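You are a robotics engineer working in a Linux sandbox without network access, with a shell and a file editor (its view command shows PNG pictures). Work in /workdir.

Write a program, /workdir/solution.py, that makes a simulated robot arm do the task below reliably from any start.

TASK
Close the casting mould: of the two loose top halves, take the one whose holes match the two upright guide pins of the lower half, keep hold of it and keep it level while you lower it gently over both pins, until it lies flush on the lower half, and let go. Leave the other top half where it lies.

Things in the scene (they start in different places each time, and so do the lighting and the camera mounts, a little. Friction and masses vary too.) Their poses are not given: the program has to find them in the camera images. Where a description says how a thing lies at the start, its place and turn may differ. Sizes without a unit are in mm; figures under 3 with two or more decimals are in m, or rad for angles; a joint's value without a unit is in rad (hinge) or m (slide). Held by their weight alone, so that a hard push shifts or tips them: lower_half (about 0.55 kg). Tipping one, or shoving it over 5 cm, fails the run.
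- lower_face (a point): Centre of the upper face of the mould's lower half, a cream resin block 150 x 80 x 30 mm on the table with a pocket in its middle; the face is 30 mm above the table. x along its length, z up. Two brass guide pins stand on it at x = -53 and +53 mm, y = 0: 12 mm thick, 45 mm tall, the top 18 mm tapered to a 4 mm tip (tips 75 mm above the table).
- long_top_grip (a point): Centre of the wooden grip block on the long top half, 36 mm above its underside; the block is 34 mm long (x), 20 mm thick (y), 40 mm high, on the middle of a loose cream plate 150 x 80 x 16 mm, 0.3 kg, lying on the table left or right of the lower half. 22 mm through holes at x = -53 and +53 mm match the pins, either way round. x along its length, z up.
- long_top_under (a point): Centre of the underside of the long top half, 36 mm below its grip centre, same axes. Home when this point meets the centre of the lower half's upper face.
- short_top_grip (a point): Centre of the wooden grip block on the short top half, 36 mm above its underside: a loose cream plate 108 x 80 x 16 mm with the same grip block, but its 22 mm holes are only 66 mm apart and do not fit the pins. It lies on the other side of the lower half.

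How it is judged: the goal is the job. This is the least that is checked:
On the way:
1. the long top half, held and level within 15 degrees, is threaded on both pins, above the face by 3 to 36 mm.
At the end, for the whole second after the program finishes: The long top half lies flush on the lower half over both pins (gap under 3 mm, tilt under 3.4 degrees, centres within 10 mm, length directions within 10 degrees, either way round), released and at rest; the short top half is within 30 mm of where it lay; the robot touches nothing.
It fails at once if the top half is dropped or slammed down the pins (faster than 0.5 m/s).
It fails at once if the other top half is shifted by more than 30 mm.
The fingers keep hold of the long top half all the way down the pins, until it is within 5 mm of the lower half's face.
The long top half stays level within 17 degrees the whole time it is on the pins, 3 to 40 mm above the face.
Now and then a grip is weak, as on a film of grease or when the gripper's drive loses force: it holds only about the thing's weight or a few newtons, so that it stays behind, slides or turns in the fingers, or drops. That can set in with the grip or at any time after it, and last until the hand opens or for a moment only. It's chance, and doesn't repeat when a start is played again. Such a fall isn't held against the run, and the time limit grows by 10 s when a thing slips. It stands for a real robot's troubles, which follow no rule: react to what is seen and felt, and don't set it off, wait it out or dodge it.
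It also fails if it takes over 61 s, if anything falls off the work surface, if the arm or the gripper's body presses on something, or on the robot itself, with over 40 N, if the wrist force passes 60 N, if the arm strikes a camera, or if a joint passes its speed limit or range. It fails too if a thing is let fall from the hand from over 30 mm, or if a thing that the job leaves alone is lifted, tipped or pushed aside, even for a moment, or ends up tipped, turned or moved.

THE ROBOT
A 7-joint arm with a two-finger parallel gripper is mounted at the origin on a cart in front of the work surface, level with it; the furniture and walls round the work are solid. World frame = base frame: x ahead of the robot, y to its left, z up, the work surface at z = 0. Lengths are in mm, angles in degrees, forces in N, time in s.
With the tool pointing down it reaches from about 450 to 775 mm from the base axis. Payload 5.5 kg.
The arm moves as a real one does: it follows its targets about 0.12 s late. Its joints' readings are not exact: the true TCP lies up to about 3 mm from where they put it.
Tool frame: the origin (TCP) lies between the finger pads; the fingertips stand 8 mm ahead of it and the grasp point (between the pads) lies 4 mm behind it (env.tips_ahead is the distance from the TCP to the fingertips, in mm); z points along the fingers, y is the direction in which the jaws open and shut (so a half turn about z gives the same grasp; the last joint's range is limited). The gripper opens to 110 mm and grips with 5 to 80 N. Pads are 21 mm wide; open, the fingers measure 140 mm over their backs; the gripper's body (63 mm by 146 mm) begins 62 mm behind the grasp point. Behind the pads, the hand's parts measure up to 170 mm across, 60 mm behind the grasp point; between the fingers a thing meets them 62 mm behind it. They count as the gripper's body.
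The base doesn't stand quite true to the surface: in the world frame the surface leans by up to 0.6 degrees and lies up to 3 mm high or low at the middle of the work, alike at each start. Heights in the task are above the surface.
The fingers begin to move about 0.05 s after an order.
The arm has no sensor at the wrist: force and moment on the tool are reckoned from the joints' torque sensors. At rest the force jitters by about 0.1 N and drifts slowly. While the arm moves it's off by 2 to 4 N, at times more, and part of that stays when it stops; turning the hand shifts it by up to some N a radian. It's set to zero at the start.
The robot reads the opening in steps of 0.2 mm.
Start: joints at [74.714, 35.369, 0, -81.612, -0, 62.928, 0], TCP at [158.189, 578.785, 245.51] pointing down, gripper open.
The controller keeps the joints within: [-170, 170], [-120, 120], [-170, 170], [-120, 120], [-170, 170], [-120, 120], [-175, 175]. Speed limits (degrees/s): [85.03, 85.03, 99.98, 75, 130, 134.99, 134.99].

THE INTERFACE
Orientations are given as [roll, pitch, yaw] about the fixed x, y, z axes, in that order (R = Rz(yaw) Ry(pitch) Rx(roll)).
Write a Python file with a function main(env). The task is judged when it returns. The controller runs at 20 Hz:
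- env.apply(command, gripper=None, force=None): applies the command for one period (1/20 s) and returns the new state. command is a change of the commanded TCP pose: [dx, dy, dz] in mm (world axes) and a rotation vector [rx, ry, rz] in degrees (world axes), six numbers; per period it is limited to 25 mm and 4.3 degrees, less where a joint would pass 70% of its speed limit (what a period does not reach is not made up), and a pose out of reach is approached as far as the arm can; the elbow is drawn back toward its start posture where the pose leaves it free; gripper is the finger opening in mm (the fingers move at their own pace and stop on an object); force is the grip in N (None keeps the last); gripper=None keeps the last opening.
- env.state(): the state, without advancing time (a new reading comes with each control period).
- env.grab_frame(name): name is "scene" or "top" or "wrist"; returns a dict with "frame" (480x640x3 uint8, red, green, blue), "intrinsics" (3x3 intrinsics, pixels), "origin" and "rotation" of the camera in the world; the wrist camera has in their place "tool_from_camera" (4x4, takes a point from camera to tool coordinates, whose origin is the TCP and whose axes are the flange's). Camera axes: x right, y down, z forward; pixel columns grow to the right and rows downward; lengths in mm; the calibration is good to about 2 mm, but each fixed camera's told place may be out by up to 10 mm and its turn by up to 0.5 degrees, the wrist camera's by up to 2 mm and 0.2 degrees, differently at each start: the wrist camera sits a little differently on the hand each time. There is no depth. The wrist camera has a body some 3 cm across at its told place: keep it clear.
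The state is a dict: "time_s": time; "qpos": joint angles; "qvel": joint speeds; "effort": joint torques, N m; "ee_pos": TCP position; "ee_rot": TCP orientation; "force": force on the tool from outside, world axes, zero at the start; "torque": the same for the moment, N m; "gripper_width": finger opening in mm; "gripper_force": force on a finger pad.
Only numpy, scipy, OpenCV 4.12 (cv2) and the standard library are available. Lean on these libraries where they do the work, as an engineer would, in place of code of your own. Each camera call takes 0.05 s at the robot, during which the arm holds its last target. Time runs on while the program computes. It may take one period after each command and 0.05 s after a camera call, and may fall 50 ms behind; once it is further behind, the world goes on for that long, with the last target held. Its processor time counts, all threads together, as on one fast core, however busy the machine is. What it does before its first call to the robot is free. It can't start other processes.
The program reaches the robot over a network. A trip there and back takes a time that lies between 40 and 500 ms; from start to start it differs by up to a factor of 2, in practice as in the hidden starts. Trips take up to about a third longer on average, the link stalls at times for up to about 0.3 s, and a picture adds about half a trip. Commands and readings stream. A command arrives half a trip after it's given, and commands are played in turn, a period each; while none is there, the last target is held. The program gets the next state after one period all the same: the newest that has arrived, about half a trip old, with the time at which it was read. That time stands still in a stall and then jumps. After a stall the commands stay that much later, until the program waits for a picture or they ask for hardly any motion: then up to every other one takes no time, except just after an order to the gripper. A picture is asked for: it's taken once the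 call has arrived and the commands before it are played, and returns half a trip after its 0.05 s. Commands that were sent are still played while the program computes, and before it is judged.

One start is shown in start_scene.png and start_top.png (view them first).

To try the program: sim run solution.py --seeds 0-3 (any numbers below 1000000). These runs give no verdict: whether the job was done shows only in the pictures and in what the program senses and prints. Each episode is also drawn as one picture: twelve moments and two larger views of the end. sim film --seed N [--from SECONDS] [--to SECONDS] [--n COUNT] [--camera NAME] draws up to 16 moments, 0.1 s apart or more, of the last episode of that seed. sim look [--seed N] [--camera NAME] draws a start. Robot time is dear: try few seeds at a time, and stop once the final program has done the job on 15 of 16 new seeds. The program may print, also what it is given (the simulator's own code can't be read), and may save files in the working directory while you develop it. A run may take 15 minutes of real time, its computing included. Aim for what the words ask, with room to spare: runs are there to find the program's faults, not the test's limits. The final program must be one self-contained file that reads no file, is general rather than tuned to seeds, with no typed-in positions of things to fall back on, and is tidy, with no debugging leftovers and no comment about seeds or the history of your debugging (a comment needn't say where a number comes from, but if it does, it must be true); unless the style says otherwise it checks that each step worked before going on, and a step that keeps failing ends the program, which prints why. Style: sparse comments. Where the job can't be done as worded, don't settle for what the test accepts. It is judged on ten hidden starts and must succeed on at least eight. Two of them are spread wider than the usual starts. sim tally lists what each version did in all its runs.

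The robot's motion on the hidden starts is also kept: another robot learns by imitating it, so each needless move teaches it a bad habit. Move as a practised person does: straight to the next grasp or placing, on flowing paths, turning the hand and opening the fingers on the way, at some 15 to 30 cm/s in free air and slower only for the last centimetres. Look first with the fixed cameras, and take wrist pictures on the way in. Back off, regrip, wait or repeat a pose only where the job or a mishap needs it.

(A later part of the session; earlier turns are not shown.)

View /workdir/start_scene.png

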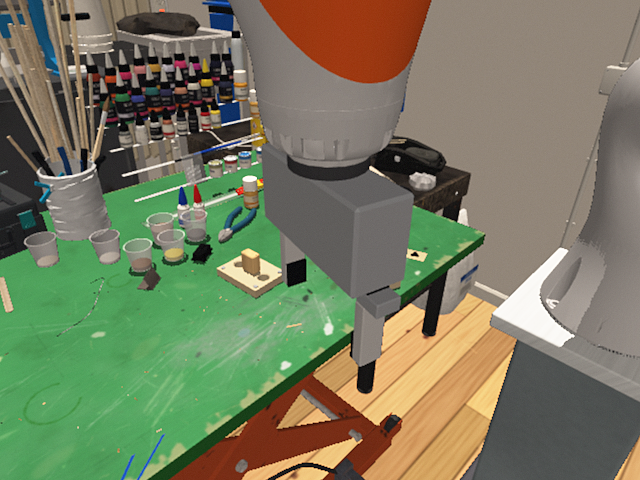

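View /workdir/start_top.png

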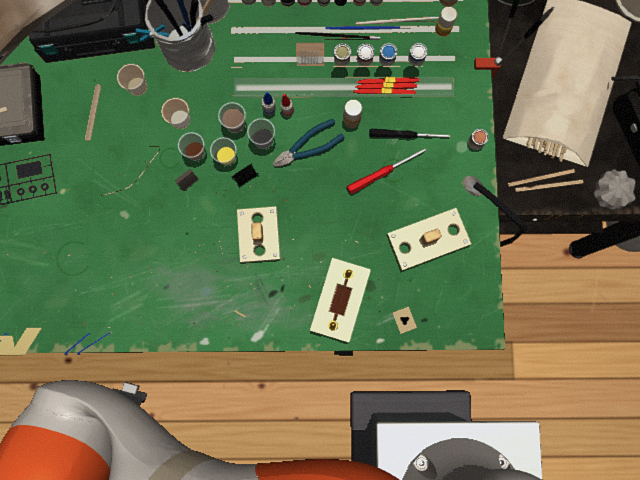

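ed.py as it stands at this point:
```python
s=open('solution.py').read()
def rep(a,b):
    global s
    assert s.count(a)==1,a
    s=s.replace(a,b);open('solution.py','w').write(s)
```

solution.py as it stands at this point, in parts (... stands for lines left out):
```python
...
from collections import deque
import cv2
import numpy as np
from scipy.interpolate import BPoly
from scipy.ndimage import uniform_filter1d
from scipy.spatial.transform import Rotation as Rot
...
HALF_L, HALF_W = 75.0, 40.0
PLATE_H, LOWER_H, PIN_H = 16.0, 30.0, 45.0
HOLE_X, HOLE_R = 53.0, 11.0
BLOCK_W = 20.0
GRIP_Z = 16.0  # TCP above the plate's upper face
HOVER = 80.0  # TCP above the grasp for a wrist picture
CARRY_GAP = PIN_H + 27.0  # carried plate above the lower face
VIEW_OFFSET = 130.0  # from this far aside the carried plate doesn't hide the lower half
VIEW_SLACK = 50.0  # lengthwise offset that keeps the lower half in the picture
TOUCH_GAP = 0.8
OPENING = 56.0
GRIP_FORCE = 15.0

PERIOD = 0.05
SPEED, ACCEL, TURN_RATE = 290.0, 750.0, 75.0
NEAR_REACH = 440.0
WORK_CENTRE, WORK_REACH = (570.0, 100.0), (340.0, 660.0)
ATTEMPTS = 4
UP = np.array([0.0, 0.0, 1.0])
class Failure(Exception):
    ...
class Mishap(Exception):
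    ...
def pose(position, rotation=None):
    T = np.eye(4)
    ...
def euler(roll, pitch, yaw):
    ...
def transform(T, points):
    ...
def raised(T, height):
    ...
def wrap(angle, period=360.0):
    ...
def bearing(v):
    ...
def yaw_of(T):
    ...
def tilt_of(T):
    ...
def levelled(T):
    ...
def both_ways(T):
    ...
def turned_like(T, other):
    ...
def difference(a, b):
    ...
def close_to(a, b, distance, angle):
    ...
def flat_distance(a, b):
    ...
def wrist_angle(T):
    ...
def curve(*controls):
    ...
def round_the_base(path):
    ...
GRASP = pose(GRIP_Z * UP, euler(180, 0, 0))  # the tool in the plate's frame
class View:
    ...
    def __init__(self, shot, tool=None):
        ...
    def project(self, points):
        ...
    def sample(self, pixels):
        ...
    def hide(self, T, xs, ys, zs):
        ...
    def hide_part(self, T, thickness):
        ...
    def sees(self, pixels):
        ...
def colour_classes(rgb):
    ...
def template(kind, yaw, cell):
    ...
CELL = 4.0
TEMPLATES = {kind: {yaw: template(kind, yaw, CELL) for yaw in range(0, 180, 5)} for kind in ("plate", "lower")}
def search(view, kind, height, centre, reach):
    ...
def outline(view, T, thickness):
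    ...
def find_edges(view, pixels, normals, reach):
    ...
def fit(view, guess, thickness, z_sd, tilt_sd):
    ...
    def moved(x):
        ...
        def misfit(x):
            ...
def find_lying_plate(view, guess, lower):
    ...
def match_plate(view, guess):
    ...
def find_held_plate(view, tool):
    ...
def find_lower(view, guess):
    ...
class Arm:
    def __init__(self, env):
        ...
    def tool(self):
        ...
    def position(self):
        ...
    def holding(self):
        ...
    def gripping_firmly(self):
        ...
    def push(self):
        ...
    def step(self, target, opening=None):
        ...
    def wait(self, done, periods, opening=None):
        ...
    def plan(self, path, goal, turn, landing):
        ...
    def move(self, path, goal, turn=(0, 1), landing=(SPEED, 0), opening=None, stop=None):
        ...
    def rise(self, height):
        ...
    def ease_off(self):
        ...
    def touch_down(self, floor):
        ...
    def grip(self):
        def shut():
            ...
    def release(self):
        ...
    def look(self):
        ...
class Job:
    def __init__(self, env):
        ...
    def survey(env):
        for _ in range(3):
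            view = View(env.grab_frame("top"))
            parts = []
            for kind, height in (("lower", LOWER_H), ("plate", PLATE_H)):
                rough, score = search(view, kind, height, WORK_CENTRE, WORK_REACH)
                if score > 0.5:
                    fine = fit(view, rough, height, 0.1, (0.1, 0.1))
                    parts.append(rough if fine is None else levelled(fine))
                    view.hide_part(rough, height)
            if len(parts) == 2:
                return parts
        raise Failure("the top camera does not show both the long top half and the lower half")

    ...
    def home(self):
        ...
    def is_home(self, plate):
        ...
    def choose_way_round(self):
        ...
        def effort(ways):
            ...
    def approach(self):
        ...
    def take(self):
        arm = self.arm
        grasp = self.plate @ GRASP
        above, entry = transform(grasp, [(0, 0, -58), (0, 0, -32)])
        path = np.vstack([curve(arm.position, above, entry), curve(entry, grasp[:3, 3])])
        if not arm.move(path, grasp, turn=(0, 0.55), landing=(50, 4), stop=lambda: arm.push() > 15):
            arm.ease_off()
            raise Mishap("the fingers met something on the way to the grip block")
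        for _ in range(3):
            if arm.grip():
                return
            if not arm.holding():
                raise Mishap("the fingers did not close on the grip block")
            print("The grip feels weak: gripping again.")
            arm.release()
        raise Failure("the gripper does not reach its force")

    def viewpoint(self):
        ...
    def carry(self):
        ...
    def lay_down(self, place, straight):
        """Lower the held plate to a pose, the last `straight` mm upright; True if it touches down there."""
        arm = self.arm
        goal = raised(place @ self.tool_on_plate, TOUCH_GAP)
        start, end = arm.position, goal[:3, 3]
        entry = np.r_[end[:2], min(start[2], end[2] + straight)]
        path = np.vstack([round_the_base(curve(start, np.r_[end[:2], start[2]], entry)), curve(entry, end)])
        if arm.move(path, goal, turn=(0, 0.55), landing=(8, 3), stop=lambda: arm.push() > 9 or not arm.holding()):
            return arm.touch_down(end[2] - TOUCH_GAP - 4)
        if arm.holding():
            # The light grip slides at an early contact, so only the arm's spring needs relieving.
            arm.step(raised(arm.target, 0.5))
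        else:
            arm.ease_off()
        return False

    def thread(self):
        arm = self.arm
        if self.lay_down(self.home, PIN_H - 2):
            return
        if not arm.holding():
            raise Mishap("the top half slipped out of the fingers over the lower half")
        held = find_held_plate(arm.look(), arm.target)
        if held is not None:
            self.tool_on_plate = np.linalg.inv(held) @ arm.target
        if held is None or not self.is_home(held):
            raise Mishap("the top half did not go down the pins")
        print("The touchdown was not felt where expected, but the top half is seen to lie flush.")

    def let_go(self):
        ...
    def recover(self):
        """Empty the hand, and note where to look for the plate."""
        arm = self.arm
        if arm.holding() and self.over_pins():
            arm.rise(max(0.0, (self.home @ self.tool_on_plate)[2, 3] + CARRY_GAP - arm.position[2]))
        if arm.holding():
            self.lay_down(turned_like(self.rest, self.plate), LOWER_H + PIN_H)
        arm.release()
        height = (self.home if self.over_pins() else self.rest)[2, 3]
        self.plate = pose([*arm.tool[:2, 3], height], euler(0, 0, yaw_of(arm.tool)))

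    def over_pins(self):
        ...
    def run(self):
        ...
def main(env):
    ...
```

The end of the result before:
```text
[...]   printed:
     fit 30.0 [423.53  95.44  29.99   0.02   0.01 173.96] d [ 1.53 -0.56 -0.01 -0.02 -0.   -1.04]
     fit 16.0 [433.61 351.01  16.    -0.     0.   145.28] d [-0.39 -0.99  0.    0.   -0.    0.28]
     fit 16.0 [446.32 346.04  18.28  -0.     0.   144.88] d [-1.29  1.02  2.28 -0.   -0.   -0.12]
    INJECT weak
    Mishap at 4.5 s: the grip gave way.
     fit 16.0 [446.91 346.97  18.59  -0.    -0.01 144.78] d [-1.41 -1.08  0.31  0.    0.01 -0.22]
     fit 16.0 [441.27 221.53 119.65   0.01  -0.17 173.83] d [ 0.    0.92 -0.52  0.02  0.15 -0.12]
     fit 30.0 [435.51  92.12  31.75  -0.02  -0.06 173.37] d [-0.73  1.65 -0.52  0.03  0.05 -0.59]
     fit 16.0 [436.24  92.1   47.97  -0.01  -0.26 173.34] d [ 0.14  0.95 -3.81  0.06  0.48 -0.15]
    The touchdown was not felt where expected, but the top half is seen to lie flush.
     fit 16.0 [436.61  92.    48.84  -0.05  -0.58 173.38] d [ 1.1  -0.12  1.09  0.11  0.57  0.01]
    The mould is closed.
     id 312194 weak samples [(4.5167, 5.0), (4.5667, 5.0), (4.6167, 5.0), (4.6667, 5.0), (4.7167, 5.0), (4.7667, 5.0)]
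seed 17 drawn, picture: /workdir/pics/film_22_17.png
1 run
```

```bash
cd /workdir; python3 - <<'E'
import pickle,numpy as np
np.set_printoptions(precision=1,suppress=True,linewidth=200)
L,F=pickle.load(open('d/r299552.pkl','rb'))
for c,g,s in L[-18:]:print(s['time_s'],g,c[2].round(1),s['ee_pos'],s['force'],round(s['gripper_width'],1),round(s['gripper_force'],1))
L,F=pickle.load(open('d/r312194.pkl','rb'));print()
for c,g,s in L:
    if 12<s['time_s']<15:print(s['time_s'],g,s['ee_pos'],s['force'],round(s['gripper_width'],1),round(s['gripper_force'],1))
E
```

```text
6.5667 None -1.6 [638.7 311.3 136. ] [ 1.1  0.2 -2.7] 19.8 15.0
6.5667 None -2.1 [638.7 311.3 136. ] [ 1.1  0.2 -2.7] 19.8 15.0
6.5667 None -2.7 [638.7 311.3 136. ] [ 1.1  0.2 -2.7] 19.8 15.0
6.5667 None -3.2 [638.7 311.3 136. ] [ 1.1  0.2 -2.7] 19.8 15.0
6.5667 None -3.7 [638.7 311.3 136. ] [ 1.1  0.2 -2.7] 19.8 15.0
6.8333 None -4.1 [638.2 259.7 133.6] [-0.  -5.  -2.7] 19.8 15.0
6.8833 23 -4.7 [638.1 258.  133.6] [ 0.  -3.3 -1.6] 19.8 15.0
6.9333 None -5.4 [638.  257.4 133.5] [ 0.3 -2.5 -1.6] 19.8 15.0
6.9833 None -5.6 [637.8 255.4 133.2] [ 0.5  4.6 -1.4] 19.8 15.0
7.0333 None -5.4 [637.7 248.  132.2] [ 1.3  1.5 -1.6] 19.8 15.0
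7.0833 None -4.7 [637.7 236.8 130.5] [ 0.9 -1.6 -1.6] 19.8 15.0
7.1333 0 -4.0 [637.6 225.1 128.3] [-0.7 -4.3 -1.4] 19.8 15.0
7.175 None -3.5 [637.5 216.1 126. ] [ 0.9 -4.5 -1. ] 19.8 15.0
7.225 None -3.0 [637.4 206.8 122.7] [ 0.1 -5.6 -1.5] 19.8 15.0
7.2833 None -2.6 [637.3 198.6 118.3] [-0.  -4.7  1.4] 21.3 0.0
7.3333 None -2.2 [637.3 194.1 114.1] [-1.2 -4.4  1.7] 22.3 0.0
7.3833 None -1.9 [637.2 191.6 109.1] [ 0.1 -5.   2.3] 22.7 0.0
7.4333 None -1.6 [637.2 190.6 103.9] [-0.3 -2.9  1.4] 23.0 0.0

12.0917 None [441.3 220.6 136.2] [ 3.5 -0.8 -2.2] 19.8 15.0
12.1417 None [441.3 220.6 136.2] [ 3.5 -0.9 -2.3] 19.8 15.0
12.1917 None [441.3 220.6 136.2] [ 3.5 -0.9 -2.1] 19.8 15.0
12.2333 None [441.3 220.6 136.2] [ 3.6 -0.9 -2.1] 19.8 15.0
12.2917 None [441.3 220.6 136.2] [ 3.5 -0.8 -2. ] 19.8 15.0
12.3417 None [441.3 220.3 136.2] [ 3.6 -0.4 -2.1] 19.8 15.0
12.3833 None [441.2 219.7 136.2] [ 3.1  0.8 -2.5] 19.8 15.0
12.4417 None [441.1 217.7 136.1] [ 2.1  1.9 -2.4] 19.8 15.0
12.4833 None [441.  215.4 136.1] [ 2.8  3.2 -3.7] 19.8 15.0
12.5417 None [440.8 210.  136.1] [ 3.4  1.  -3.1] 19.8 15.0
12.5917 None [440.5 203.4 136. ] [ 3.   0.7 -2.4] 19.8 15.0
12.6417 None [440.2 194.8 135.8] [ 2.7  1.4 -3. ] 19.8 15.0
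12.6917 None [439.8 184.5 135.4] [ 2.1  1.4 -3.3] 19.8 15.0
12.7417 None [439.4 172.5 134.8] [ 2.7  1.3 -0.6] 19.8 15.0
12.7917 None [438.8 159.4 133.8] [ 3.4 -0.2 -3.5] 19.8 15.0
12.8417 None [438.3 145.9 132.3] [ 3.8 -2.  -2.5] 19.8 15.0
12.8917 None [437.7 132.9 130.4] [ 3.  -1.6 -2.1] 19.8 15.0
12.9417 None [437.2 121.1 127.9] [ 2.2 -1.9 -2.9] 19.8 15.0
12.9917 None [436.7 111.2 124.9] [ 3.5 -3.5 -3. ] 19.8 15.0
13.0417 None [436.2 103.3 121.4] [ 3.3 -3.1 -1.6] 19.8 15.0
13.0917 None [435.9  97.5 117.3] [ 2.8 -2.5 -2.3] 19.8 15.0
13.1417 None [435.7  94.  112.7] [ 2.9 -3.8 -1.6] 19.8 15.0
13.1917 None [435.7  92.3 107.6] [ 2.4 -1.3 -1.6] 19.8 15.0
13.2417 None [435.6  91.7 102.3] [ 2.7 -2.  -2.4] 19.8 15.0
13.2917 None [435.5  91.4  97.2] [ 3.3 -1.6 -2.9] 19.8 15.0
13.3417 None [435.5  91.3  92.5] [ 3.4 -1.6 -3.7] 19.8 15.0
13.3917 None [435.4  91.2  88.4] [ 2.9 -1.6 -3.3] 19.8 15.0
13.4417 None [435.4  91.2  84.8] [ 2.  -1.2 -2.7] 19.8 15.0
13.4917 None [435.4  91.2  81.7] [ 2.3 -0.2 -1.3] 19.8 15.0
13.5417 None [435.4  91.2  79. ] [ 1.7 -1.  -2.7] 19.8 15.0
13.5917 None [435.4  91.2  76.7] [ 1.6 -1.1 -4.1] 19.8 15.0
13.6417 None [435.4  91.2  74.9] [ 2.  -0.6 -3.9] 19.8 15.0
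13.6917 None [435.4  91.2  73.2] [ 2.9 -1.2 -3.5] 19.8 15.0
13.7333 None [435.5  91.2  72.1] [-1.9 -3.2 31.3] 19.8 15.0
13.7917 None [435.7  91.2  70.9] [-1.8 -4.9 31.7] 19.8 15.0
13.8417 None [435.9  91.2  69.9] [-0.9 -4.9 31.5] 19.8 15.0
13.8917 None [436.   91.2  68.9] [-0.4 -5.9 32.1] 19.8 15.0
14.1583 None [436.   91.1  67.8] [-1.  -5.5 33. ] 19.8 15.0
14.2083 56.0 [436.   91.1  67.8] [-0.9 -5.5 33. ] 19.8 15.0
14.2583 None [436.   91.1  67.8] [-1.2 -5.5 33. ] 19.8 15.0
14.3083 None [436.   91.2  67.8] [-0.9 -5.5 33. ] 19.8 15.0
14.3583 None [436.   91.2  67.7] [ 1.8 -0.8 -0.6] 21.5 0.0
14.4083 None [435.7  91.2  67.4] [ 1.5 -0.4  0.9] 34.1 0.0
14.4583 None [435.6  91.2  67.3] [ 1.6 -0.4  0.8] 47.9 0.0
14.5083 None [435.5  91.2  67.3] [ 1.8 -0.6  0.9] 53.2 0.0
14.55 None [435.6  91.2  67.3] [ 1.7 -0.7  1. ] 54.9 0.0
14.6083 None [435.5  91.2  67.3] [ 1.8 -0.9  0.9] 55.7 0.0
14.6583 None [435.5  91.2  67.5] [ 1.9 -0.4  0.3] 55.9 0.0
14.7083 None [435.5  91.2  68.2] [2.5 0.4 0.1] 55.9 0.0
14.75 None [435.5  91.2  69.5] [ 2.2  0.7 -1.2] 55.9 0.0
14.7917 None [435.4  91.2  71.8] [ 2.6  0.3 -2.9] 55.9 0.0
14.7917 None [435.4  91.2  71.8] [ 2.6  0.3 -2.9] 55.9 0.0
14.7917 None [435.4  91.2  71.8] [ 2.6  0.3 -2.9] 55.9 0.0
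14.9583 None [435.6  91.2  92.3] [ 2.7 -1.   3.5] 55.9 0.0
```

```bash
cd /workdir; python3 - <<'E'
from ed import *
rep('''        if arm.holding():
            # The light grip slides at an early contact, so only the arm's spring needs relieving.
            arm.step(raised(arm.target, 0.5))
        else:
            arm.ease_off()
''','''        if not arm.holding():
            arm.ease_off()
''')
rep("GRIP_FORCE = 15.0","GRIP_FORCE = 15.0  # light enough for the pads to slide if the plate lands early")
rep("if score > 0.5:","if score > 0.6:")
E
source mk.sh; mk "d<56" 3 23; sim run devf.py --seeds 18; sed -n '/^# The job/,$p' solution.py
```

```text
seed 18: ran (10.55 s, 0.07 s of it while the program computed)
  peaks (forces smoothed over 0.04 s; joint_speed as a share of its limit): {'wrist_N': 7.98, 'joint_speed': 0.4}
  printed:
     fit 30.0 [618.71 161.35  30.     0.    -0.   160.82] d [ 0.71  1.35 -0.    0.    0.    0.82]
     fit 16.0 [492.74 452.59  15.99  -0.     0.01  66.04] d [ 2.74  0.59 -0.01 -0.01  0.    1.04]
     fit 16.0 [490.38 445.74  18.09   0.01  -0.03  65.53] d [-0.36 -0.85  2.09  0.03 -0.    0.53]
     fit 16.0 [611.74 294.14 120.22   0.    -0.02 160.73] d [-0.11  0.43  0.13  0.01  0.02 -0.09]
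     fit 30.0 [617.93 154.37  31.51   0.06  -0.1  160.22] d [ 1.58 -0.13 -0.58 -0.02  0.11 -0.6 ]
    INJECT 6.3583 50.90004518381177 131.59846054425708
    Mishap at 6.8 s: the top half slipped out of the fingers over the lower half.
     fit 16.0 [617.39 147.58  31.98  -0.01   0.   161.15] d [ -2.82  -0.43 -15.53   0.01  -0.01   1.15]
     fit 16.0 [617.81 147.67  32.98  -0.     0.01 161.17] d [ -2.4   -0.34 -14.53  -0.    -0.01   1.17]
     fit 16.0 None d None
     fit 16.0 None d None
    Stopped: the wrist camera does not show the long top half lying with its grip block up.
     id 289578 weak samples []
seed 18 drawn, picture: /workdir/pics/film_23_18.png
1 run
# The job

class Job:
    def __init__(self, env):
        self.arm = Arm(env)
        self.lower, self.plate = self.survey(env)
        self.rest = None  # where the plate lay on the table
        self.tool_on_plate = GRASP

    @staticmethod
    def survey(env):
        for _ in range(3):
            view = View(env.grab_frame("top"))
            parts = []
            for kind, height in (("lower", LOWER_H), ("plate", PLATE_H)):
                rough, score = search(view, kind, height, WORK_CENTRE, WORK_REACH)
                if score > 0.6:
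                    fine = fit(view, rough, height, 0.1, (0.1, 0.1))
                    parts.append(rough if fine is None else levelled(fine))
                    view.hide_part(rough, height)
            if len(parts) == 2:
                return parts
        raise Failure("the top camera does not show both the long top half and the lower half")

    @property
    def home(self):
        return raised(self.lower, PLATE_H)

    def is_home(self, plate):
        d = difference(self.home, turned_like(plate, self.lower))
        return np.hypot(*d[:2]) < 8 and abs(d[2]) < 3 and tilt_of(plate) < 2.5 and abs(d[5]) < 8

    def choose_way_round(self):
        """Both parts fit either way round: take the ways that turn the wrist least, within its range."""
        def effort(ways):
            now, grasp, place = (wrist_angle(T) for T in (self.arm.target, *ways))
            beyond = max(0, abs(grasp) - 160) + max(0, abs(place) - 120)
            return 0.5 * abs(grasp - now) + abs(place - grasp) + 100 * beyond

        self.plate, self.lower = min(((p, q) for p in both_ways(self.plate) for q in both_ways(self.lower)), key=effort)

    def approach(self):
        """Come over the plate and find it with the wrist camera, from higher up if need be."""
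        arm = self.arm
        self.choose_way_round()
        for height in (HOVER, 2.5 * HOVER):
            hover = raised(levelled(self.plate) @ GRASP, height)
            start, end = arm.position, hover[:3, 3]
            over = np.r_[0.15 * start[:2] + 0.85 * end[:2], max(end[2], (start[2] + end[2]) / 2)]
            arm.move(round_the_base(curve(start, over, end)), hover, opening=OPENING)
            seen = find_lying_plate(arm.look(), self.plate, self.lower)
            if seen is not None and tilt_of(seen) < 35:
                break
        else:
            raise Failure("the wrist camera does not show the long top half lying with its grip block up")
        if self.rest is None:
            # The top camera's error is nearly the same for both parts.
            self.lower = pose(seen[:3, 3] - self.plate[:3, 3]) @ self.lower
            self.rest = levelled(seen)
        self.plate = turned_like(seen, self.plate)

    def take(self):
        arm = self.arm
        grasp = self.plate @ GRASP
        above, entry = transform(grasp, [(0, 0, -58), (0, 0, -32)])
        path = np.vstack([curve(arm.position, above, entry), curve(entry, grasp[:3, 3])])
        if not arm.move(path, grasp, turn=(0, 0.55), landing=(50, 4), stop=lambda: arm.push() > 15):
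            arm.ease_off()
            raise Mishap("the fingers met something on the way to the grip block")
        for _ in range(3):
            if arm.grip():
                return
            if not arm.holding():
                raise Mishap("the fingers did not close on the grip block")
            print("The grip feels weak: gripping again.")
            arm.release()
        raise Failure("the gripper does not reach its force")

    def viewpoint(self):
        """The tool pose beside the lower half, on the plate's way to it, from which its outline is seen."""
        along, aside, _ = transform(np.linalg.inv(self.lower), self.rest[:3, 3])
        along = np.clip(along * VIEW_OFFSET / max(abs(aside), VIEW_OFFSET), -VIEW_SLACK, VIEW_SLACK)
        beside = self.home @ pose([along, np.copysign(VIEW_OFFSET, aside), CARRY_GAP]) @ GRASP
        outward = self.lower[:3, 0] * np.copysign(1, self.lower[:3, 0] @ beside[:3, 3])
        while np.hypot(*beside[:2, 3]) < NEAR_REACH - 10:
            beside[:3, 3] += outward
        return beside

    def carry(self):
        """Bring the plate beside the pins, and measure it and the lower half in one picture."""
        arm = self.arm
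        start = arm.position
        beside = self.viewpoint()
        end = beside[:3, 3]
        top = np.r_[start[:2], end[2]]
        if flat_distance(arm.target, self.lower) < VIEW_OFFSET:
            clear = top - 20 * UP
            path, turn = np.vstack([curve(start, clear), curve(clear, top, end)]), (0.6, 1)
        else:
            path = curve(start, top, end)
            turn = (0.05 + 8 / np.linalg.norm(end - start), 1)
        if not arm.move(round_the_base(path), beside, turn, stop=lambda: not arm.gripping_firmly()):
            raise Mishap("the grip gave way")

        view = arm.look()
        held = find_held_plate(view, arm.target)
        if held is None or not arm.holding():
            raise Mishap("the top half is not seen in the fingers")
        self.tool_on_plate = np.linalg.inv(held) @ arm.target
        if not arm.gripping_firmly() or not close_to(self.tool_on_plate, GRASP, 6, 4):
            raise Mishap("the top half is slipping in the fingers")
        view.hide_part(held, PLATE_H)
        lower = find_lower(view, self.lower)
        if lower is None:
            raise Mishap("the wrist camera does not show the lower half")
        self.lower = levelled(lower)

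    def lay_down(self, place, straight):
        """Lower the held plate to a pose, the last `straight` mm upright; True if it touches down there."""
        arm = self.arm
        goal = raised(place @ self.tool_on_plate, TOUCH_GAP)
        start, end = arm.position, goal[:3, 3]
        entry = np.r_[end[:2], min(start[2], end[2] + straight)]
        path = np.vstack([round_the_base(curve(start, np.r_[end[:2], start[2]], entry)), curve(entry, end)])
        if arm.move(path, goal, turn=(0, 0.55), landing=(8, 3), stop=lambda: arm.push() > 9 or not arm.holding()):
            return arm.touch_down(end[2] - TOUCH_GAP - 4)
        if not arm.holding():
            arm.ease_off()
        return False

    def thread(self):
        arm = self.arm
        if self.lay_down(self.home, PIN_H - 2):
            return
        if not arm.holding():
            raise Mishap("the top half slipped out of the fingers over the lower half")
        held = find_held_plate(arm.look(), arm.target)
        if held is not None:
            self.tool_on_plate = np.linalg.inv(held) @ arm.target
        if held is None or not self.is_home(held):
            raise Mishap("the top half did not go down the pins")
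        print("The touchdown was not felt where expected, but the top half is seen to lie flush.")

    def let_go(self):
        self.arm.release()
        self.arm.rise(self.home[2, 3] + GRIP_Z + HOVER - self.arm.position[2])
        seen = fit(self.arm.look(), self.home, PLATE_H, 10, (1, 1))
        if seen is None or not self.is_home(seen):
            raise Mishap("the top half is not seen to lie flush")

    def recover(self):
        """Empty the hand, and note where to look for the plate."""
        arm = self.arm
        if arm.holding() and self.over_pins():
            arm.rise(max(0.0, (self.home @ self.tool_on_plate)[2, 3] + CARRY_GAP - arm.position[2]))
        if arm.holding():
            self.lay_down(turned_like(self.rest, self.plate), LOWER_H + PIN_H)
        arm.release()
        height = (self.home if self.over_pins() else self.rest)[2, 3]
        self.plate = pose([*arm.tool[:2, 3], height], euler(0, 0, yaw_of(arm.tool)))

    def over_pins(self):
        return flat_distance(self.arm.tool, self.lower) < 70

    def run(self):
        for _ in range(ATTEMPTS):
            try:
                self.tool_on_plate = GRASP
                self.approach()
                self.take()
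                self.carry()
                self.thread()
                self.let_go()
                return
            except Mishap as mishap:
                print(f"Mishap at {self.arm.state['time_s']:.1f} s: {mishap}.")
                self.recover()
        self.arm.rise(HOVER)
        raise Failure(f"{ATTEMPTS} attempts went wrong")


def main(env):
    try:
        Job(env).run()
        print("The mould is closed.")
    except Failure as failure:
        print(f"Stopped: {failure}.")
```

View /workdir/pics/film_23_18.png

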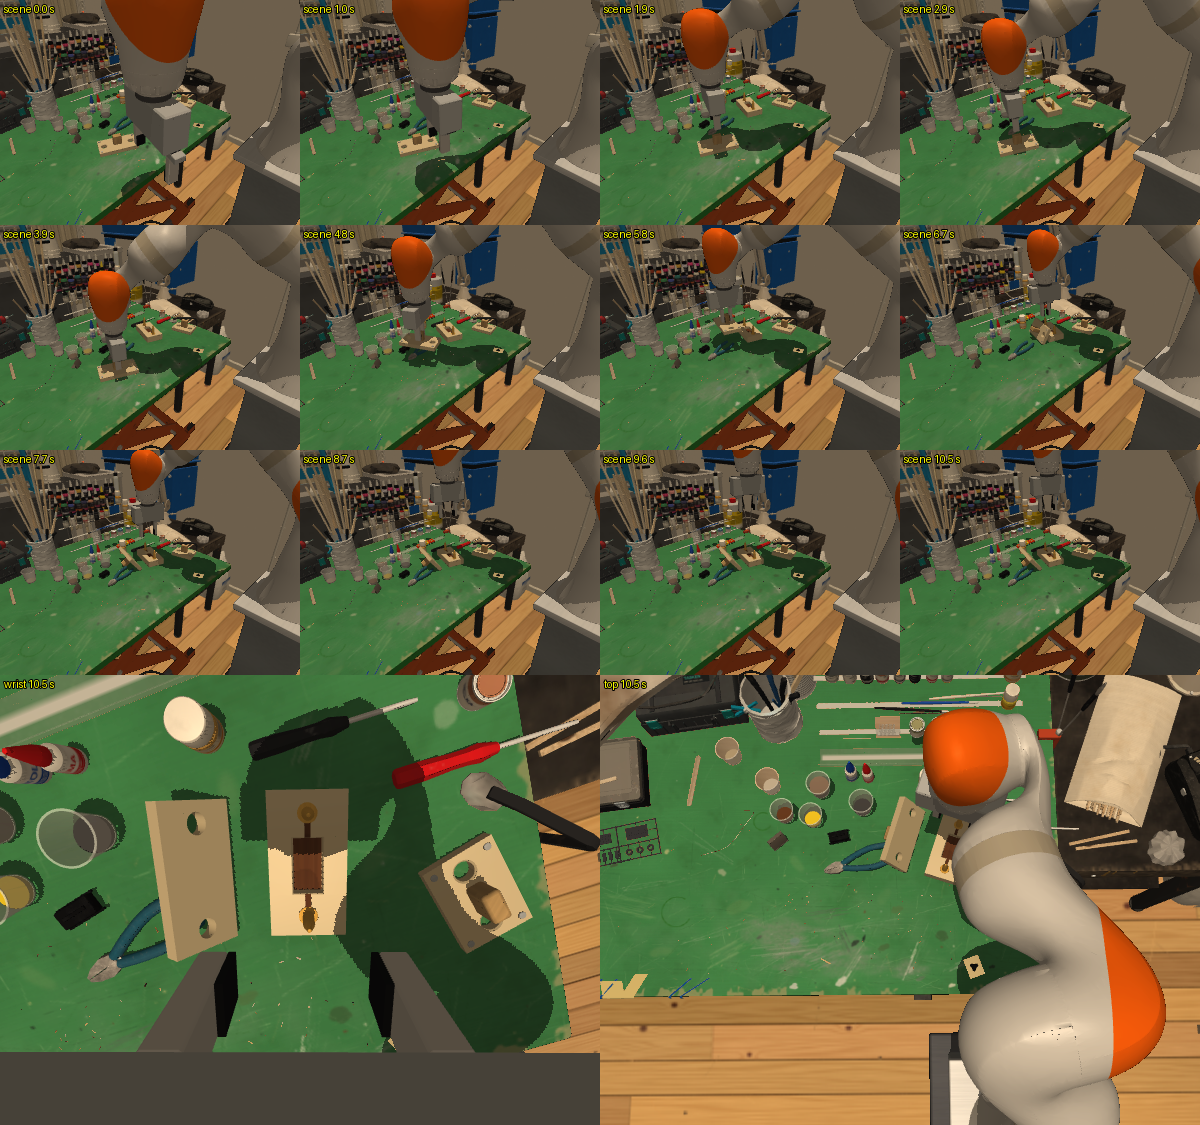

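```bash
cd /workdir; python3 - <<'E'
from ed import *
rep('''        if arm.holding():
            self.lay_down(turned_like(self.rest, self.plate), LOWER_H + PIN_H)
''','''        for _ in range(3):
            if arm.holding():
                self.lay_down(turned_like(self.rest, self.plate), LOWER_H + PIN_H)
            if not arm.holding() or arm.position[2] < self.rest[2, 3] + GRIP_Z + 30:
                break
        else:
            raise Failure("the top half can't be set down for a new grasp")
''')
E
sim run solution.py --seeds 200-207
```

```text
seed 200: ran (10.54 s)
  peaks (forces smoothed over 0.04 s; joint_speed as a share of its limit): {'wrist_N': 6.52, 'joint_speed': 0.37}
  printed:
    The mould is closed.
seed 201: ran (10.92 s)
  peaks (forces smoothed over 0.04 s; joint_speed as a share of its limit): {'wrist_N': 8.3, 'joint_speed': 0.54}
  printed:
    The mould is closed.
seed 202: ran (11.6 s)
  peaks (forces smoothed over 0.04 s; joint_speed as a share of its limit): {'wrist_N': 8.51, 'joint_speed': 0.4}
  printed:
    The mould is closed.
seed 203: ran (10.05 s)
  peaks (forces smoothed over 0.04 s; joint_speed as a share of its limit): {'wrist_N': 18.18, 'joint_speed': 0.48}
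  printed:
    The mould is closed.
seed 204: ran (10.52 s, 0.05 s of it while the program computed)
  peaks (forces smoothed over 0.04 s; joint_speed as a share of its limit): {'wrist_N': 5.34, 'joint_speed': 0.68}
  printed:
    The mould is closed.
seed 205: ran (10.77 s)
  peaks (forces smoothed over 0.04 s; joint_speed as a share of its limit): {'wrist_N': 10.19, 'joint_speed': 0.66}
  printed:
    The mould is closed.
seed 206: ran (11.12 s)
  peaks (forces smoothed over 0.04 s; joint_speed as a share of its limit): {'wrist_N': 11.96, 'joint_speed': 0.42}
  printed:
    The mould is closed.
seed 207: ran (11.66 s)
  peaks (forces smoothed over 0.04 s; joint_speed as a share of its limit): {'wrist_N': 7.1, 'joint_speed': 0.44}
  printed:
    The mould is closed.
seed 200 drawn, picture: /workdir/pics/film_31_200.png
seed 201 drawn, picture: /workdir/pics/film_31_201.png
seed 202 drawn, picture: /workdir/pics/film_31_202.png
seed 203 drawn, picture: /workdir/pics/film_31_203.png
seed 204 drawn, picture: /workdir/pics/film_31_204.png
seed 205 drawn, picture: /workdir/pics/film_31_205.png
seed 206 drawn, picture: /workdir/pics/film_31_206.png
seed 207 drawn, picture: /workdir/pics/film_31_207.png
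8 run
```

```bash
cd /workdir; sim run solution.py --seeds 208-215 | grep -v drawn; python3 - <<'E'
import cv2,glob,numpy as np
I=[cv2.resize(cv2.imread(glob.glob(f'pics/film_*_{s}.png')[0])[675:],(1000,375)) for s in range(200,216)]
for k in (0,1):cv2.imwrite(f'end{k}.png',np.vstack([np.hstack(I[8*k+i:8*k+i+2]) for i in range(0,8,2)]))
E
sim tally | tail -20
```

View /workdir/end0.png

View /workdir/end1.png

```text
seed 208: ran (11.28 s, 0.05 s of it while the program computed)
  peaks (forces smoothed over 0.04 s; joint_speed as a share of its limit): {'wrist_N': 7.4, 'joint_speed': 0.43}
  printed:
    The mould is closed.
seed 209: ran (12.32 s)
  peaks (forces smoothed over 0.04 s; joint_speed as a share of its limit): {'wrist_N': 8.83, 'joint_speed': 0.51}
  printed:
    The mould is closed.
seed 210: ran (12.18 s, 0.06 s of it while the program computed)
  peaks (forces smoothed over 0.04 s; joint_speed as a share of its limit): {'wrist_N': 9.54, 'joint_speed': 0.41}
  printed:
    The mould is closed.
seed 211: ran (10.29 s, 0.06 s of it while the program computed)
  peaks (forces smoothed over 0.04 s; joint_speed as a share of its limit): {'wrist_N': 15.77, 'joint_speed': 0.36}
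  printed:
    The mould is closed.
seed 212: ran (11.25 s)
  peaks (forces smoothed over 0.04 s; joint_speed as a share of its limit): {'wrist_N': 28.96, 'joint_speed': 0.44}
  printed:
    The touchdown was not felt where expected, but the top half is seen to lie flush.
    The mould is closed.
seed 213: ran (17.62 s)
  peaks (forces smoothed over 0.04 s; joint_speed as a share of its limit): {'wrist_N': 12.14, 'joint_speed': 0.44}
  printed:
    Mishap at 3.8 s: the grip gave way.
    The mould is closed.
seed 214: ran (11.98 s, 0.05 s of it while the program computed)
  peaks (forces smoothed over 0.04 s; joint_speed as a share of its limit): {'wrist_N': 9.2, 'joint_speed': 0.45}
  printed:
    The mould is closed.
seed 215: ran (17.9 s)
  peaks (forces smoothed over 0.04 s; joint_speed as a share of its limit): {'wrist_N': 16.6, 'joint_speed': 0.44}
  printed:
    Mishap at 4.1 s: the grip gave way.
    Mishap at 7.1 s: the grip gave way.
    The mould is closed.
8 run
versions 1-3: 7 runs
version 4, devf.py: 1 runs, on seeds 122; peak wrist force 35 N, highest fall 0 mm, largest shift of a thing to be left alone 0 mm
version 5, dev.py: 6 runs, on seeds 4-9; peak wrist force 19 N, highest fall 0 mm, largest shift of a thing to be left alone 0 mm
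version 6, devf.py: 1 runs, on seeds 10; peak wrist force 10 N, highest fall 56 mm, largest shift of a thing to be left alone 0 mm
version 7, devf.py: 1 runs, on seeds 11; peak wrist force 25 N, highest fall 32 mm, largest shift of a thing to be left alone 0 mm
version 8, devf.py: 1 runs, on seeds 12; peak wrist force 9 N, highest fall 43 mm, largest shift of a thing to be left alone 3 mm
version 9, devf.py: 1 runs, on seeds 13; peak wrist force 9 N, highest fall 2 mm, largest shift of a thing to be left alone 0 mm
version 10, devf.py: 1 runs, on seeds 14; peak wrist force 30 N, highest fall 27 mm, largest shift of a thing to be left alone 0 mm
version 11, devf.py: 1 runs, on seeds 15; peak wrist force 74 N, highest fall 36 mm, largest shift of a thing to be left alone 0 mm
version 12, devf.py: 1 runs, on seeds 16; peak wrist force 8 N, highest fall 16 mm, largest shift of a thing to be left alone 0 mm
version 13, devf.py: 1 runs, on seeds 17; peak wrist force 33 N, highest fall 0 mm, largest shift of a thing to be left alone 0 mm
version 14, devf.py: 1 runs, on seeds 18; peak wrist force 8 N, highest fall 29 mm, largest shift of a thing to be left alone 6 mm
version 15, solution.py as it stands: 16 runs, on seeds 200-215; peak wrist force 29 N, highest fall 0 mm, largest shift of a thing to be left alone 0 mm
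```

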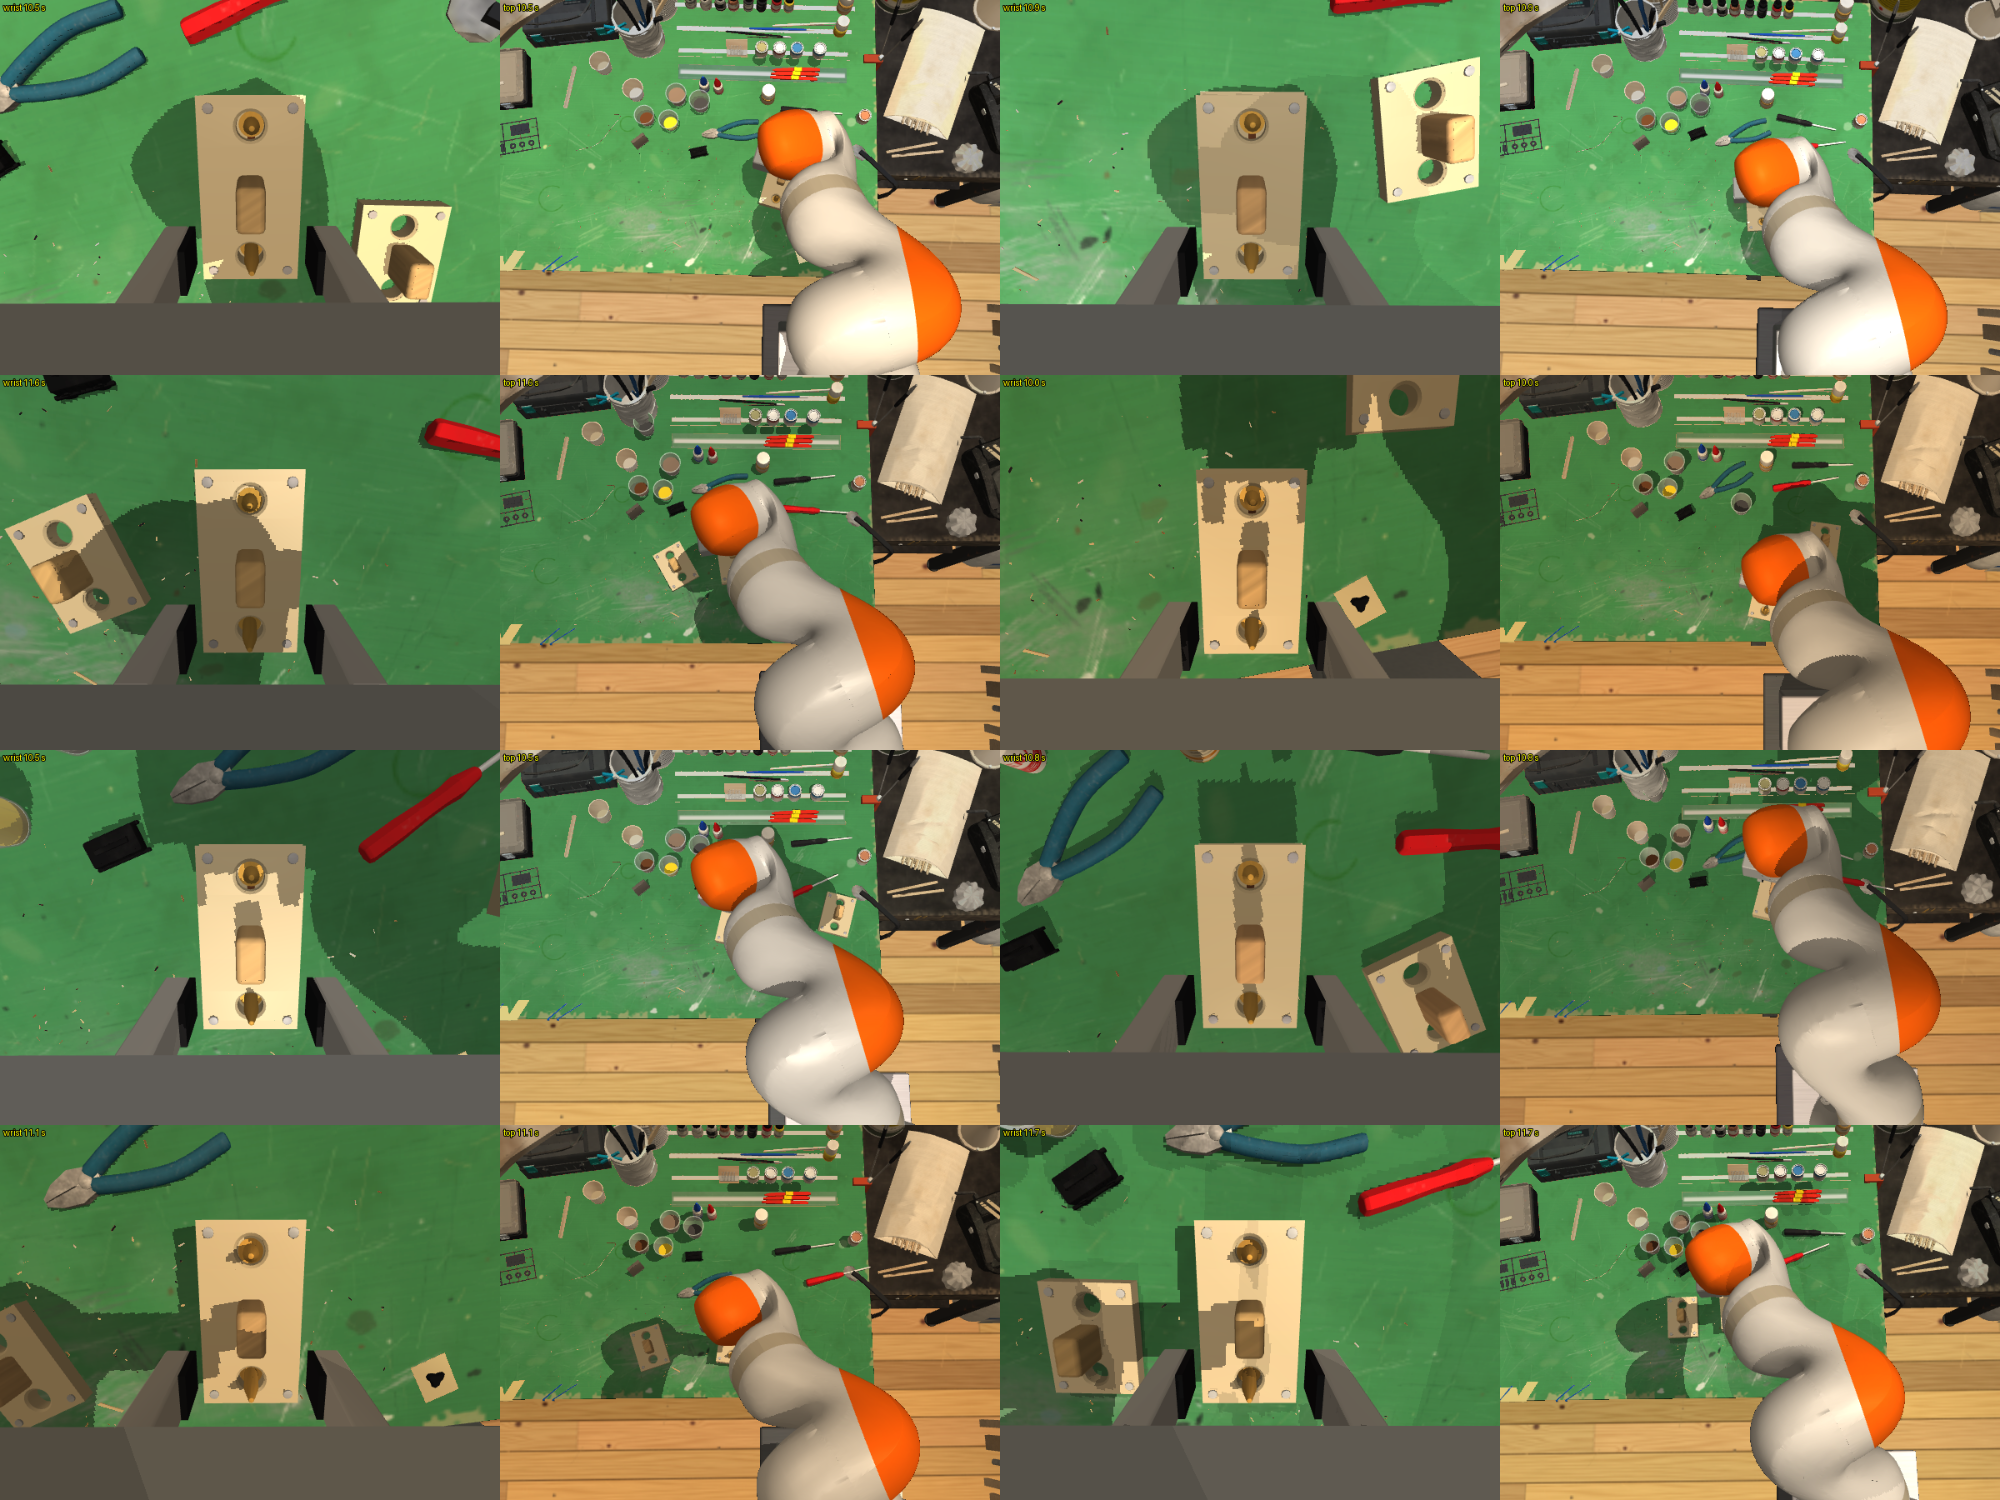

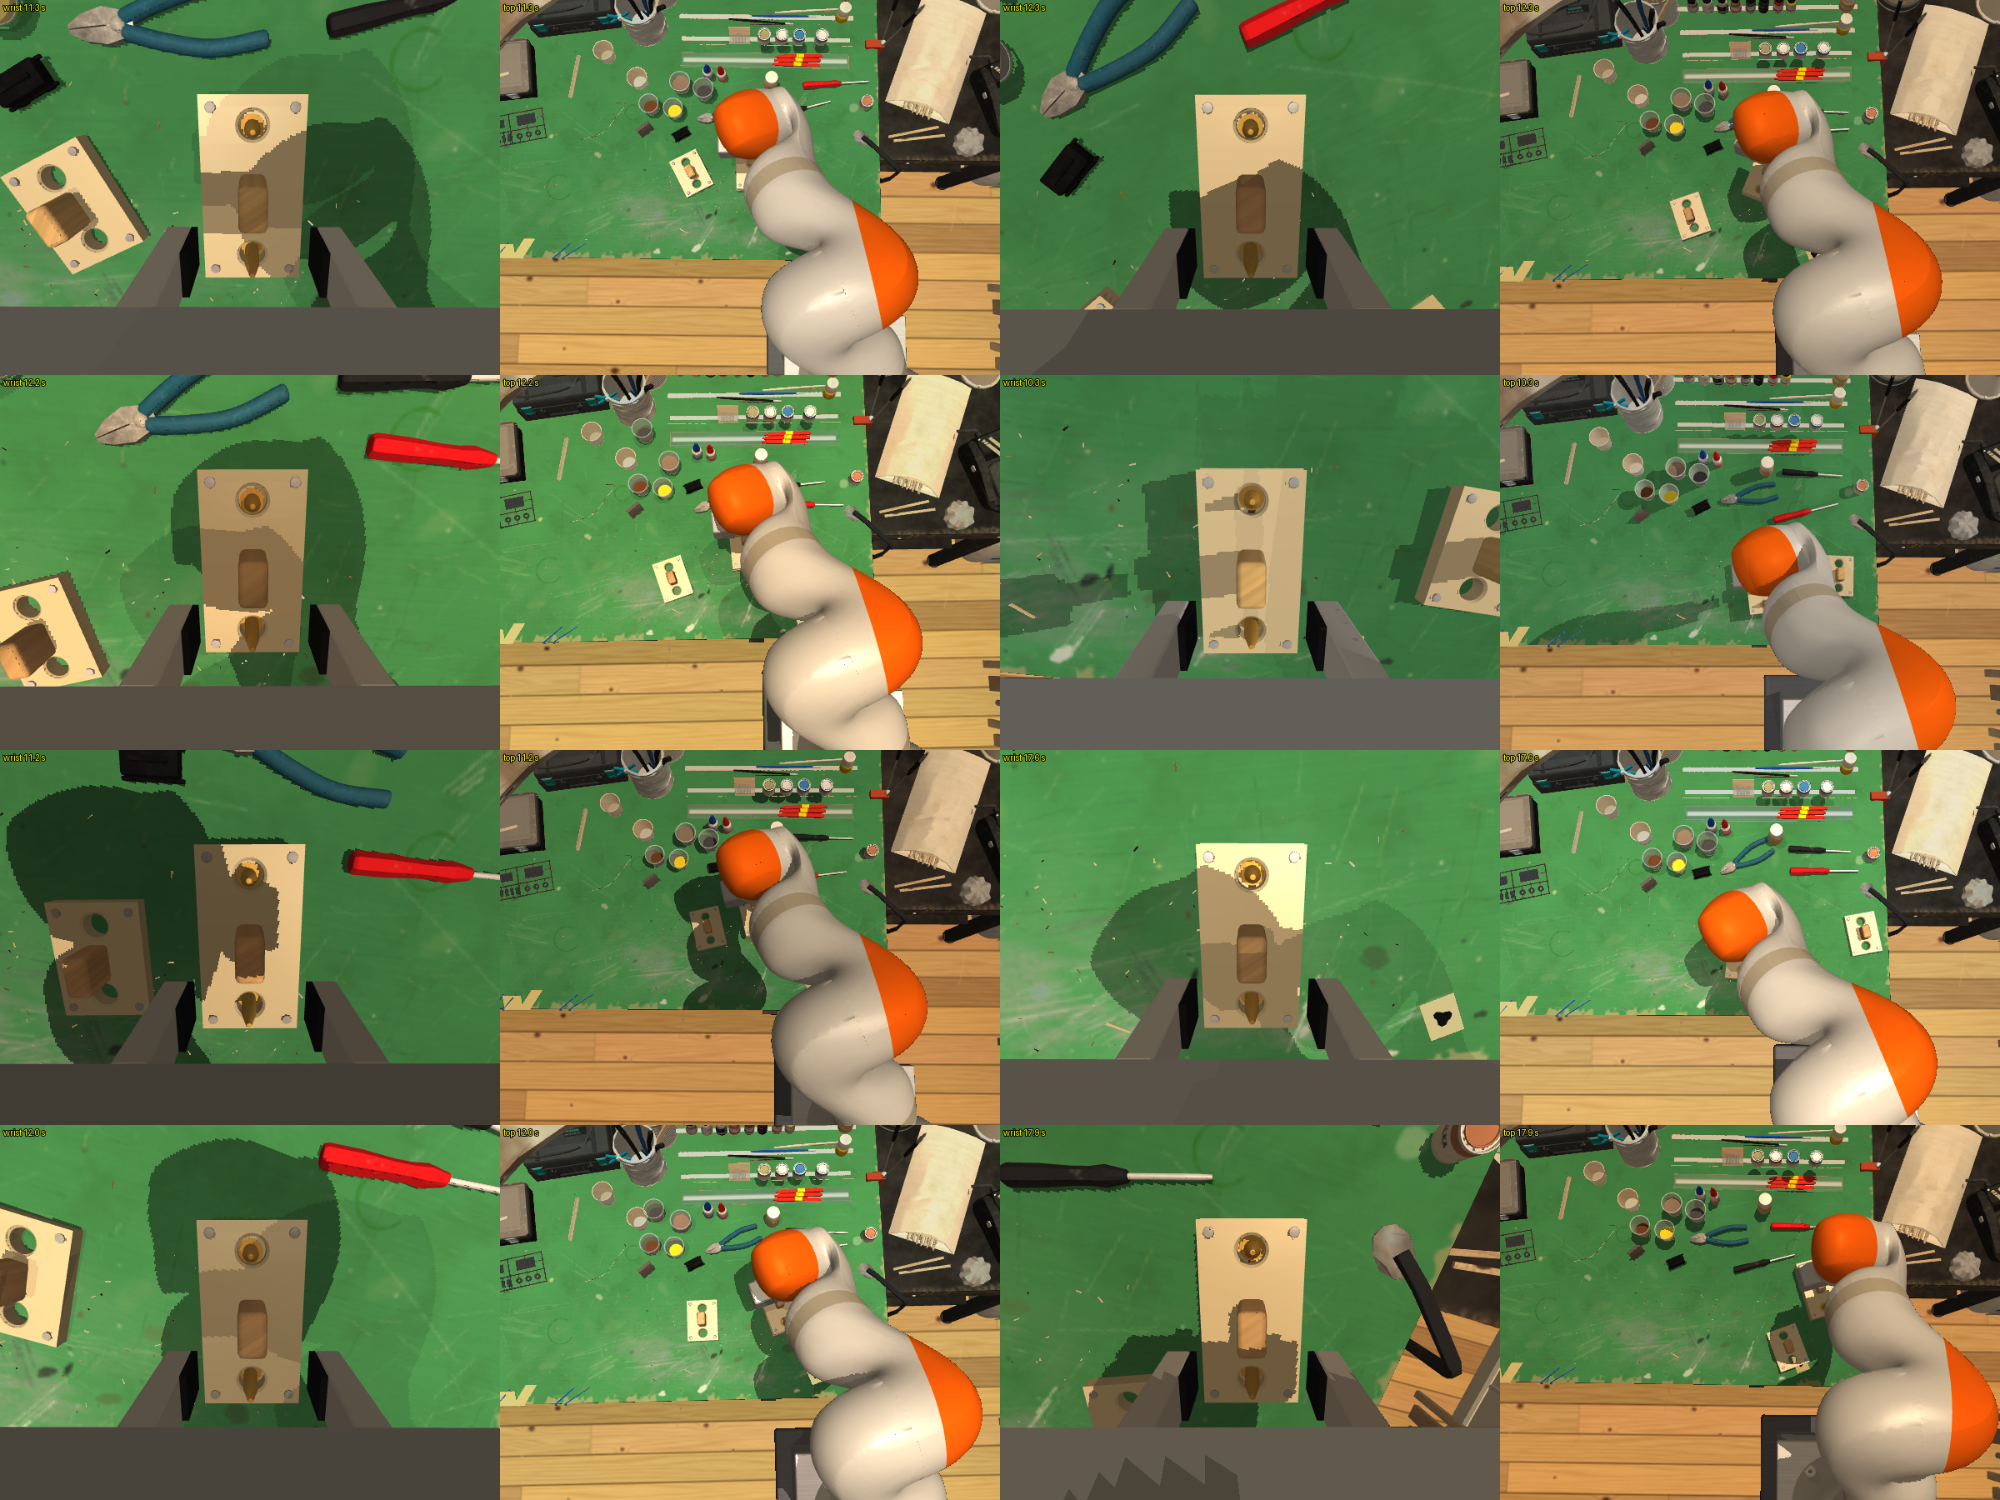

